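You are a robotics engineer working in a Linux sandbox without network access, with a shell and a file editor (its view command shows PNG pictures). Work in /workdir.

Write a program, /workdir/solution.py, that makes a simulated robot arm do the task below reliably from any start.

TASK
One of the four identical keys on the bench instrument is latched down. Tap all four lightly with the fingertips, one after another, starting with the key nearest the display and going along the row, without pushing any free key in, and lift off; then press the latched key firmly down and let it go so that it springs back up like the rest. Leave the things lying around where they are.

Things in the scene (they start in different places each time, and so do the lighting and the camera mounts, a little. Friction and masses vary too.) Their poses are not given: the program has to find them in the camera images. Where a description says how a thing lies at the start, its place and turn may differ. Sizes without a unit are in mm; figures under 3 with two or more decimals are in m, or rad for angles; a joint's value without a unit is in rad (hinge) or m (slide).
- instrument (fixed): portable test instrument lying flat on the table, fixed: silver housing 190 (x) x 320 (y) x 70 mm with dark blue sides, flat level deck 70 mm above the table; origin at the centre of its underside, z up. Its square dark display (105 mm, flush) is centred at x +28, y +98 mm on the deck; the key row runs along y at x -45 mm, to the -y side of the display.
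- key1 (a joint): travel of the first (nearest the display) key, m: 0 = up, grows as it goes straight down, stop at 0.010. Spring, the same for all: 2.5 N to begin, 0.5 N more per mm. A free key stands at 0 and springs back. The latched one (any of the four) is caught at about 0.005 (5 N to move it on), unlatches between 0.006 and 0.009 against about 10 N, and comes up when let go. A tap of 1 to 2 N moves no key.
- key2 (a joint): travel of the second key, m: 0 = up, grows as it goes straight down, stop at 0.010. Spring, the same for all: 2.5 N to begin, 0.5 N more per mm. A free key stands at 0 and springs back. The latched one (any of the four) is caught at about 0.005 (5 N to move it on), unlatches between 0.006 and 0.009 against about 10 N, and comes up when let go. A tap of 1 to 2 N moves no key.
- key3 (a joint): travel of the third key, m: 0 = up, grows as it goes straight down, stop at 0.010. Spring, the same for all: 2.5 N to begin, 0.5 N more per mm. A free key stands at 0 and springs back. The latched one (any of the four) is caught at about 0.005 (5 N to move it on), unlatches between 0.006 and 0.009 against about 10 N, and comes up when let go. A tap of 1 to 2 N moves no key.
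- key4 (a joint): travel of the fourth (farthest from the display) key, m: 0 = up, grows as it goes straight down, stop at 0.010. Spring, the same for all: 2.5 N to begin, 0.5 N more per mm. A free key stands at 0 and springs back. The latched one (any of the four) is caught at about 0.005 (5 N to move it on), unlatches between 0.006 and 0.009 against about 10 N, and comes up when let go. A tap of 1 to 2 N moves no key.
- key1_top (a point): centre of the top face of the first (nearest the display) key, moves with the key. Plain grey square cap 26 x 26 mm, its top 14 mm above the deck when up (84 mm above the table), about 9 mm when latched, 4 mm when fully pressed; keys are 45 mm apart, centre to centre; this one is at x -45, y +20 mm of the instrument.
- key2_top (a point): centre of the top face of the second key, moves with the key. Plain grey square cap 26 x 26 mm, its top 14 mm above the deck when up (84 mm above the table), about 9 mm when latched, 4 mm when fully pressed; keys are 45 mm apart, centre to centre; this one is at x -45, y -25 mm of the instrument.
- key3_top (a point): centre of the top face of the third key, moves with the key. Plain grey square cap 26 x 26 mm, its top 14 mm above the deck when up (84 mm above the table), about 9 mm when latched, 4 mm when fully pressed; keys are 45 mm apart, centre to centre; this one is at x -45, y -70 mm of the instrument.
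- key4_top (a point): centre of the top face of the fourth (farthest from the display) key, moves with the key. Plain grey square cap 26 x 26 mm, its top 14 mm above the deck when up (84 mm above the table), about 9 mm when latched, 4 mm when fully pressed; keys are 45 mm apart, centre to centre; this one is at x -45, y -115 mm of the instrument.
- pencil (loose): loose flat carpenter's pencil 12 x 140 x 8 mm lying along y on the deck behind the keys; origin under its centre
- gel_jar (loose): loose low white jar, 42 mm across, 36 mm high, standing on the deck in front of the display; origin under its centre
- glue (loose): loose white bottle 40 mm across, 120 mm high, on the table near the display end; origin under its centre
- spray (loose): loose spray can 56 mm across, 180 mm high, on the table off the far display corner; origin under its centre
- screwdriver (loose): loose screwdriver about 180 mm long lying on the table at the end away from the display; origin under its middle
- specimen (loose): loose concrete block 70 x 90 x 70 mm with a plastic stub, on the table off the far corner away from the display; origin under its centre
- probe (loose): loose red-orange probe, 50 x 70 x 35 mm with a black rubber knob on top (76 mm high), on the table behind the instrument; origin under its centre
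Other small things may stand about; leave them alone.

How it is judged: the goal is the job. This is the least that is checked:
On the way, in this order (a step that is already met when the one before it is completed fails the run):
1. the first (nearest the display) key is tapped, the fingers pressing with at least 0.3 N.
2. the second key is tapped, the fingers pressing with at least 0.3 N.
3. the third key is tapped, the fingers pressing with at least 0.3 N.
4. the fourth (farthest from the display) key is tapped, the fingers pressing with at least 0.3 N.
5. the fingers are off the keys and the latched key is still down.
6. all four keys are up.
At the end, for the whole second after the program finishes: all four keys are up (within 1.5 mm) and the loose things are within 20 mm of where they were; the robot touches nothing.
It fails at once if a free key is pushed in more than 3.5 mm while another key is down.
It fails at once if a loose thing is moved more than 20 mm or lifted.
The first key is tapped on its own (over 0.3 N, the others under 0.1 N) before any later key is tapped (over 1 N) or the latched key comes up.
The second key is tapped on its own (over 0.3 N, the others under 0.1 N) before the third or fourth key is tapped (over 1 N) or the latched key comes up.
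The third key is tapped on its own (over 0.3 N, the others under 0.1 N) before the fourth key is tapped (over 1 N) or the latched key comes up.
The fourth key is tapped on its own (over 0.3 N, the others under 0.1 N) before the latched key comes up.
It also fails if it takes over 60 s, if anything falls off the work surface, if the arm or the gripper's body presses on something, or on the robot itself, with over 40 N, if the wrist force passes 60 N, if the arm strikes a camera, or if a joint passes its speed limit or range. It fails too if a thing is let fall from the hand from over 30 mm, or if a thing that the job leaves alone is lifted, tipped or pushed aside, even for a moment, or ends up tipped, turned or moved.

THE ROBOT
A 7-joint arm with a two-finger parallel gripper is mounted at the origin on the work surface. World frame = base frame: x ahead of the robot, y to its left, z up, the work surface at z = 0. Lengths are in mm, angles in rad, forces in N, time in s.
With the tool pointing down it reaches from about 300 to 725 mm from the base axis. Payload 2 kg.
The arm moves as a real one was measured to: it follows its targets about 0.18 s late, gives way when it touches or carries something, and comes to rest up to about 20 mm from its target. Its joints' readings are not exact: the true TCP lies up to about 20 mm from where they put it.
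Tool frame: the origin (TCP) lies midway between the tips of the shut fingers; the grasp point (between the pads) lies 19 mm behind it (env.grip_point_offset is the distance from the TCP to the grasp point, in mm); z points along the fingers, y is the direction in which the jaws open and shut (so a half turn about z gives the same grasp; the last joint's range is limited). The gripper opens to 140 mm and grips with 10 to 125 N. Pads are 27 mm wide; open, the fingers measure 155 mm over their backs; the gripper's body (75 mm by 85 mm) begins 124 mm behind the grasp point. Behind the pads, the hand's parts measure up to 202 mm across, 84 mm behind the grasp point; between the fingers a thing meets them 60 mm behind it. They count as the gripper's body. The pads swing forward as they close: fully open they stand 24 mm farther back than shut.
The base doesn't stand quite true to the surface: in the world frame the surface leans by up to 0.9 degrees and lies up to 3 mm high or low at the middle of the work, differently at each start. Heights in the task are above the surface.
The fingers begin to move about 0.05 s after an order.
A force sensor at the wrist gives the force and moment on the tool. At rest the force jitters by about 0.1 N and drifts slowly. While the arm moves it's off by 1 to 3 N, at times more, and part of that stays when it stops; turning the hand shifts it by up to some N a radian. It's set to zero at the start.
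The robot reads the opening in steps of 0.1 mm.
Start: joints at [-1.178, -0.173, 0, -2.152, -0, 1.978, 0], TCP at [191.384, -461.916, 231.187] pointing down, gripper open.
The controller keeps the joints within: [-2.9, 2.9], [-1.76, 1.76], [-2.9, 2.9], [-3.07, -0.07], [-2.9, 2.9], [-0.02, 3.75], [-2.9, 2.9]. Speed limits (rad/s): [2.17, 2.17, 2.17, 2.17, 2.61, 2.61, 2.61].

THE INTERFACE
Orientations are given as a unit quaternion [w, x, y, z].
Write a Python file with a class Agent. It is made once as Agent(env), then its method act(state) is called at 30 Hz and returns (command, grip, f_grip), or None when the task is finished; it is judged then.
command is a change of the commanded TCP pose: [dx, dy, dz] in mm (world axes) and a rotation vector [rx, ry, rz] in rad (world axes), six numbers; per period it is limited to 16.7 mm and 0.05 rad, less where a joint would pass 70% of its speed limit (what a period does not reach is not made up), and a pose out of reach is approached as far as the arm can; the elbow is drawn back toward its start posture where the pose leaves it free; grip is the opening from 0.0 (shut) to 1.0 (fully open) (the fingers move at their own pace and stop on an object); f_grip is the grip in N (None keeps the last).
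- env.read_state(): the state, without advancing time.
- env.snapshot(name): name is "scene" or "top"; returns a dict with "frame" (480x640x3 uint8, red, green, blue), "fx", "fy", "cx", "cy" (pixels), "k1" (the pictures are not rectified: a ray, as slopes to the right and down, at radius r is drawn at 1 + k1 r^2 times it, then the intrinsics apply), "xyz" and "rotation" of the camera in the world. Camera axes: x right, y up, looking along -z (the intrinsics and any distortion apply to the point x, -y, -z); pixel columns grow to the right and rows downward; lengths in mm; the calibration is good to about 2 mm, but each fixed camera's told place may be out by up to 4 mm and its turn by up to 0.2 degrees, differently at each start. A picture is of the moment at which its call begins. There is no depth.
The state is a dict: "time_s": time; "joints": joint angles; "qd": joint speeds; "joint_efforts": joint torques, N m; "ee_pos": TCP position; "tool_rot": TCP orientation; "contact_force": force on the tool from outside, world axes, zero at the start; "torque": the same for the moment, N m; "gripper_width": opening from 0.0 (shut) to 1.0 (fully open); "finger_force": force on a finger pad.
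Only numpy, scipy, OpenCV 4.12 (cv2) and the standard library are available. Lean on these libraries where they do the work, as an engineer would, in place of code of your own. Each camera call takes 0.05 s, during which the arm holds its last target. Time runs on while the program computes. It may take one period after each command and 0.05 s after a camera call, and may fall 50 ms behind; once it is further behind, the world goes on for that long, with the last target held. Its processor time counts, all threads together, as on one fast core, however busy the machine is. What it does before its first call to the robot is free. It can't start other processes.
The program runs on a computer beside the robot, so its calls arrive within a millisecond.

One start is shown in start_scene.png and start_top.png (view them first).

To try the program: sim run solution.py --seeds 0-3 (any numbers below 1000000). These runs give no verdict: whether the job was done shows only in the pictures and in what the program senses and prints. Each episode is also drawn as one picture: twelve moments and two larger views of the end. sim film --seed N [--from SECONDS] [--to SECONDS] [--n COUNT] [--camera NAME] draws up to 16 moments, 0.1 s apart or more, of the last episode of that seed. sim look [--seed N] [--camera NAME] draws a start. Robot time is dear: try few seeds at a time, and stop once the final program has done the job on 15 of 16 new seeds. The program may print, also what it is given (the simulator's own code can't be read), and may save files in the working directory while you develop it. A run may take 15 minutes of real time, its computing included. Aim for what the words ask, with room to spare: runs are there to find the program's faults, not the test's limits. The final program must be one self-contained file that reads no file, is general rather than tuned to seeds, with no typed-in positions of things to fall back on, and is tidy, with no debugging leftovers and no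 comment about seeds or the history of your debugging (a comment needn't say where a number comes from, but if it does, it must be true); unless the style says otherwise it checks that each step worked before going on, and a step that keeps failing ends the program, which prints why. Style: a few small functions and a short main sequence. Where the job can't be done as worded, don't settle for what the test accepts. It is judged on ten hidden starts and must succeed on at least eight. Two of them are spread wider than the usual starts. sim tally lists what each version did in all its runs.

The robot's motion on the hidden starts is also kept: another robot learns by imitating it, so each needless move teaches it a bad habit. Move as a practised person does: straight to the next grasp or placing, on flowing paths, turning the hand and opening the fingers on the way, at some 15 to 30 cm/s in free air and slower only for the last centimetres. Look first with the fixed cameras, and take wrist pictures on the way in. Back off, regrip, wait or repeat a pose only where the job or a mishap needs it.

View /workdir/start_scene.png

View /workdir/start_top.png

```bash
cd /workdir; ls -la; sim --help; sim run --help; sim look --help; nproc
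```

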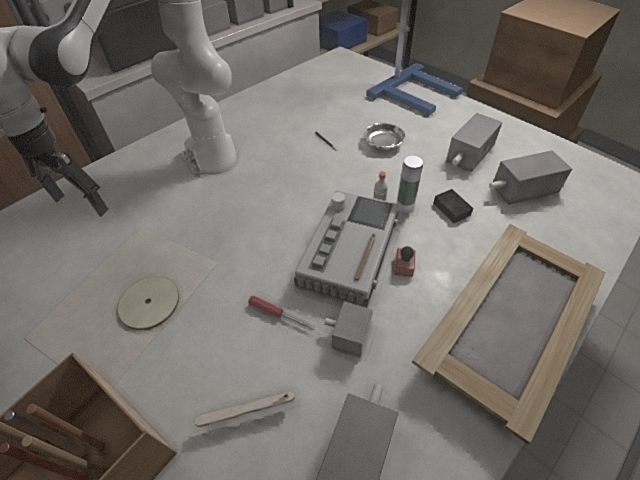

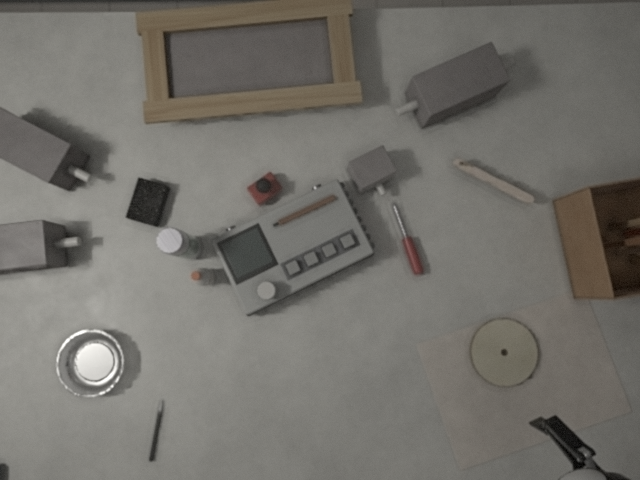

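```text
total 784
drwxr-xr-x  3 agent agent   4096 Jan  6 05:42 .
drwxr-xr-x 23 root  root    4096 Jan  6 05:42 ..
drwxr-xr-x  2 agent agent   4096 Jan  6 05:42 pics
-rw-r--r--  1 agent agent 434239 Jan  1  1970 start_scene.png
-rw-r--r--  1 agent agent 350577 Jan  1  1970 start_top.png
usage: sim [-h] {run,look,film,tally} ...

positional arguments:
  {run,look,film,tally}

options:
  -h, --help            show this help message and exit
usage: sim run [-h] [--seeds SEEDS] [--film] program

positional arguments:
  program

options:
  -h, --help     show this help message and exit
  --seeds SEEDS
  --film
usage: sim look [-h] [--seed SEED] [--camera CAMERA]

options:
  -h, --help       show this help message and exit
  --seed SEED
  --camera CAMERA
4
```

```bash
cd /workdir; mkdir -p dev; cat > dev/grab.py <<'E'
import pickle,time,numpy as np,hashlib
class Agent:
    def __init__(s,env): s.env=env
    def act(s,st):
        d={n:s.env.snapshot(n) for n in('top','scene')}
        d['top2']=s.env.snapshot('top');d['scene2']=s.env.snapshot('scene')
        d['st']=st
        h=hashlib.md5(d['top']['frame'].tobytes()).hexdigest()[:6]
        pickle.dump(d,open(f'snap_{h}.pkl','wb'))
        print(h,st,{n:{k:v for k,v in d[n].items() if k!='frame'} for n in('top','scene')})
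E
sim run dev/grab.py --seeds 0-5; ls . pics
```

```text
seed 0: ran (1.5 s)
  peaks (forces smoothed over 0.04 s; joint_speed as a share of its limit): {'wrist_N': 0.06, 'joint_speed': 0.0}
  printed:
    fd5f26 {'time_s': 0.0, 'joints': array([-1.17802611e+00, -1.66981005e-01,  7.37901210e-05, -2.15112951e+00,
           -1.92759350e-07,  1.97838795e+00,  4.97835452e-05]), 'qd': array([-0.00125086, -0.00087424, -0.0013127 , -0.00015473,  0.00026321,
            0.00206583,  0.00023691]), 'joint_efforts': array([-9.46266799e-02, -2.64725473e+01, -2.73419662e-01,  2.43643591e+01,
            6.52083502e-01,  2.65951281e+00, -2.41793691e-02]), 'ee_pos': array([ 191.25641979, -461.54947654,  228.25580149]), 'tool_rot': array([-0.00159479,  0.83149232, -0.55552878, -0.00239847]), 'contact_force': array([0., 0., 0.]), 'torque': array([-0.00257037, -0.00166261, -0.00386624]), 'finger_force': 0.0, 'gripper_width': 0.9999714285714285} {'top': {'fx': 514.5816853343865, 'fy': 514.5816853343865, 'cx': 319.62087415366807, 'cy': 245.6631836717202, 'k1': 0.027075723400835628, 'xyz': array([ 511.59290775,  -38.65604275, 1213.90466425]), 'rotation': array([-0.70435635, -0.03027783,  0.02617019,  0.70871751])}, 'scene': {'fx': 386.4679358226568, 'fy': 386.4679358226568, 'cx': 326.22296795003757, 'cy': 236.0193025465264, 'k1': -0.07621247039212477, 'xyz': array([1021.50016112, -481.52022423,  846.94976688]), 'rotation': array([0.87518164, 0.3125523 , 0.12082977, 0.34895318])}}
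seed 1: ran (1.5 s)
  peaks (forces smoothed over 0.04 s; joint_speed as a share of its limit): {'wrist_N': 0.05, 'joint_speed': 0.0}
  printed:
    b4abc3 {'time_s': 0.0, 'joints': array([-1.17799444e+00, -1.66962707e-01,  5.99329483e-06, -2.15116198e+00,
            8.77662917e-06,  1.97847076e+00, -1.34033216e-05]), 'qd': array([-0.00098976, -0.00037   ,  0.00133421,  0.00106675,  0.00102431,
            0.00115248,  0.00040949]), 'joint_efforts': array([ 2.98301411e-01, -2.65639895e+01,  1.86122629e-01,  2.43590921e+01,
            6.79951311e-01,  2.65483457e+00, -2.59844957e-02]), 'ee_pos': array([ 191.24870984, -461.56697393,  228.23849246]), 'tool_rot': array([-0.00159411,  0.83149915, -0.55551864, -0.00237966]), 'contact_force': array([0., 0., 0.]), 'torque': array([ 0.00381524, -0.0087291 ,  0.00258259]), 'finger_force': 0.0, 'gripper_width': 0.9999714285714285} {'top': {'fx': 514.5816853343865, 'fy': 514.5816853343865, 'cx': 319.62087415366807, 'cy': 245.6631836717202, 'k1': 0.027075723400835628, 'xyz': array([ 511.58566192,  -17.68789389, 1234.9767573 ]), 'rotation': array([-0.69940347, -0.0270868 ,  0.02756483,  0.71368149])}, 'scene': {'fx': 386.4679358226568, 'fy': 386.4679358226568, 'cx': 326.22296795003757, 'cy': 236.0193025465264, 'k1': -0.07621247039212477, 'xyz': array([1033.24751379, -495.76695305,  806.63381963]), 'rotation': array([0.87319549, 0.33098945, 0.12867103, 0.33379544])}}
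seed 2: ran (1.5 s)
  peaks (forces smoothed over 0.04 s; joint_speed as a share of its limit): {'wrist_N': 0.04, 'joint_speed': 0.0}
  printed:
    377fe7 {'time_s': 0.0, 'joints': array([-1.17795132e+00, -1.66947993e-01,  6.52091854e-05, -2.15113174e+00,
           -2.59769078e-05,  1.97849801e+00,  7.94267739e-06]), 'qd': array([ 0.00066607,  0.00026261,  0.00071668, -0.0006672 ,  0.00059868,
            0.00092115,  0.00042818]), 'joint_efforts': array([ -0.18796931, -26.44837042,  -0.39674722,  24.36814906,
             0.65267749,   2.66262341,  -0.03988129]), 'ee_pos': array([ 191.29344189, -461.57120956,  228.24772163]), 'tool_rot': array([-0.00156475,  0.83152531, -0.55547959, -0.00237355]), 'contact_force': array([0., 0., 0.]), 'torque': array([ 0.00096086,  0.00501285, -0.00273019]), 'finger_force': 0.0, 'gripper_width': 0.9999714285714285} {'top': {'fx': 514.5816853343865, 'fy': 514.5816853343865, 'cx': 319.62087415366807, 'cy': 245.6631836717202, 'k1': 0.027075723400835628, 'xyz': array([ 502.65863246,  -13.6616037 , 1236.33779726]), 'rotation': array([ 0.71189216,  0.02526154, -0.03618259, -0.70090101])}, 'scene': {'fx': 386.4679358226568, 'fy': 386.4679358226568, 'cx': 326.22296795003757, 'cy': 236.0193025465264, 'k1': -0.07621247039212477, 'xyz': array([1039.01958365, -478.56585379,  831.80402878]), 'rotation': array([0.87512481, 0.30881911, 0.12723484, 0.35014084])}}
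seed 3: ran (1.5 s)
  peaks (forces smoothed over 0.04 s; joint_speed as a share of its limit): {'wrist_N': 0.04, 'joint_speed': 0.0}
  printed:
    12e46f {'time_s': 0.0, 'joints': array([-1.17797981e+00, -1.66984770e-01,  6.88658619e-05, -2.15113713e+00,
            5.16890730e-05,  1.97844929e+00,  1.80595003e-05]), 'qd': array([ 2.79032338e-05,  5.82462835e-04, -1.45236609e-04, -4.25360864e-04,
            1.07693656e-04, -9.13156385e-04, -8.15855600e-05]), 'joint_efforts': array([-3.97548854e-01, -2.67310905e+01, -6.54123798e-01,  2.42906417e+01,
            6.39577224e-01,  2.64585138e+00, -1.98390241e-02]), 'ee_pos': array([ 191.29654109, -461.5530571 ,  228.25936892]), 'tool_rot': array([-0.00159893,  0.83150696, -0.55550702, -0.00236114]), 'contact_force': array([0., 0., 0.]), 'torque': array([-0.00253921, -0.00352996, -0.00539793]), 'finger_force': 0.0, 'gripper_width': 0.9999714285714285} {'top': {'fx': 514.5816853343865, 'fy': 514.5816853343865, 'cx': 319.62087415366807, 'cy': 245.6631836717202, 'k1': 0.027075723400835628, 'xyz': array([ 500.77532281,  -23.05334037, 1234.73390095]), 'rotation': array([ 0.71474168,  0.02993289, -0.01954367, -0.69847434])}, 'scene': {'fx': 386.4679358226568, 'fy': 386.4679358226568, 'cx': 326.22296795003757, 'cy': 236.0193025465264, 'k1': -0.07621247039212477, 'xyz': array([1027.32088162, -489.39789181,  839.23232187]), 'rotation': array([0.87542216, 0.30959367, 0.11876543, 0.35168534])}}
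seed 4: ran (1.5 s)
  peaks (forces smoothed over 0.04 s; joint_speed as a share of its limit): {'wrist_N': 0.05, 'joint_speed': 0.0}
  printed:
    c4b0f3 {'time_s': 0.0, 'joints': array([-1.17798695e+00, -1.66971362e-01,  1.75853953e-05, -2.15111224e+00,
            1.55825915e-05,  1.97844940e+00, -5.12888270e-05]), 'qd': array([-3.42685843e-04, -7.25068852e-04, -7.75620107e-04,  7.01720687e-05,
            2.74962620e-04, -2.97511200e-04,  3.32077183e-04]), 'joint_efforts': array([  0.23664098, -26.67724951,   0.08998434,  24.32617792,
             0.65983483,   2.66241202,  -0.04550561]), 'ee_pos': array([ 191.26472343, -461.5763531 ,  228.2643989 ]), 'tool_rot': array([-0.00158564,  0.83151421, -0.55549619, -0.00236304]), 'contact_force': array([0., 0., 0.]), 'torque': array([ 0.0100262 , -0.00720124,  0.01076699]), 'finger_force': 0.0, 'gripper_width': 0.9999714285714285} {'top': {'fx': 514.5816853343865, 'fy': 514.5816853343865, 'cx': 319.62087415366807, 'cy': 245.6631836717202, 'k1': 0.027075723400835628, 'xyz': array([ 507.82742264,  -28.23269449, 1242.06598035]), 'rotation': array([ 0.71094316,  0.03431464, -0.02542692, -0.70195142])}, 'scene': {'fx': 386.4679358226568, 'fy': 386.4679358226568, 'cx': 326.22296795003757, 'cy': 236.0193025465264, 'k1': -0.07621247039212477, 'xyz': array([1044.9468822 , -457.87911222,  835.2347519 ]), 'rotation': array([0.86899756, 0.31953931, 0.13835491, 0.35156191])}}
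seed 5: ran (1.5 s)
  peaks (forces smoothed over 0.04 s; joint_speed as a share of its limit): {'wrist_N': 0.06, 'joint_speed': 0.0}
  printed:
    ae40af {'time_s': 0.0, 'joints': array([-1.17798002e+00, -1.66970706e-01,  4.09965333e-05, -2.15118282e+00,
            2.15704411e-05,  1.97841438e+00, -6.10391530e-05]), 'qd': array([-0.00062733, -0.00157689,  0.00010199, -0.0003597 ,  0.00024705,
           -0.00143401, -0.00043493]), 'joint_efforts': array([-1.34543075e-01, -2.63674276e+01, -3.30795145e-01,  2.43674935e+01,
            6.45605527e-01,  2.66731801e+00, -1.76751909e-02]), 'ee_pos': array([ 191.26343367, -461.53063517,  228.22783084]), 'tool_rot': array([-0.0016158 ,  0.83152447, -0.55548057, -0.00240679]), 'contact_force': array([0., 0., 0.]), 'torque': array([-0.00084733,  0.00226803,  0.00363568]), 'finger_force': 0.0, 'gripper_width': 0.9999714285714285} {'top': {'fx': 514.5816853343865, 'fy': 514.5816853343865, 'cx': 319.62087415366807, 'cy': 245.6631836717202, 'k1': 0.027075723400835628, 'xyz': array([ 505.50112236,  -21.99550023, 1224.54900218]), 'rotation': array([-0.70141066, -0.02449263,  0.02816933,  0.71177924])}, 'scene': {'fx': 386.4679358226568, 'fy': 386.4679358226568, 'cx': 326.22296795003757, 'cy': 236.0193025465264, 'k1': -0.07621247039212477, 'xyz': array([1026.8806613 , -498.61686772,  827.82281041]), 'rotation': array([0.87337335, 0.3229885 , 0.11563552, 0.3457251 ])}}
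6 run
.:
dev
pics
snap_12e46f.pkl
snap_377fe7.pkl
snap_ae40af.pkl
snap_b4abc3.pkl
snap_c4b0f3.pkl
snap_fd5f26.pkl
start_scene.png
start_top.png

pics:
```

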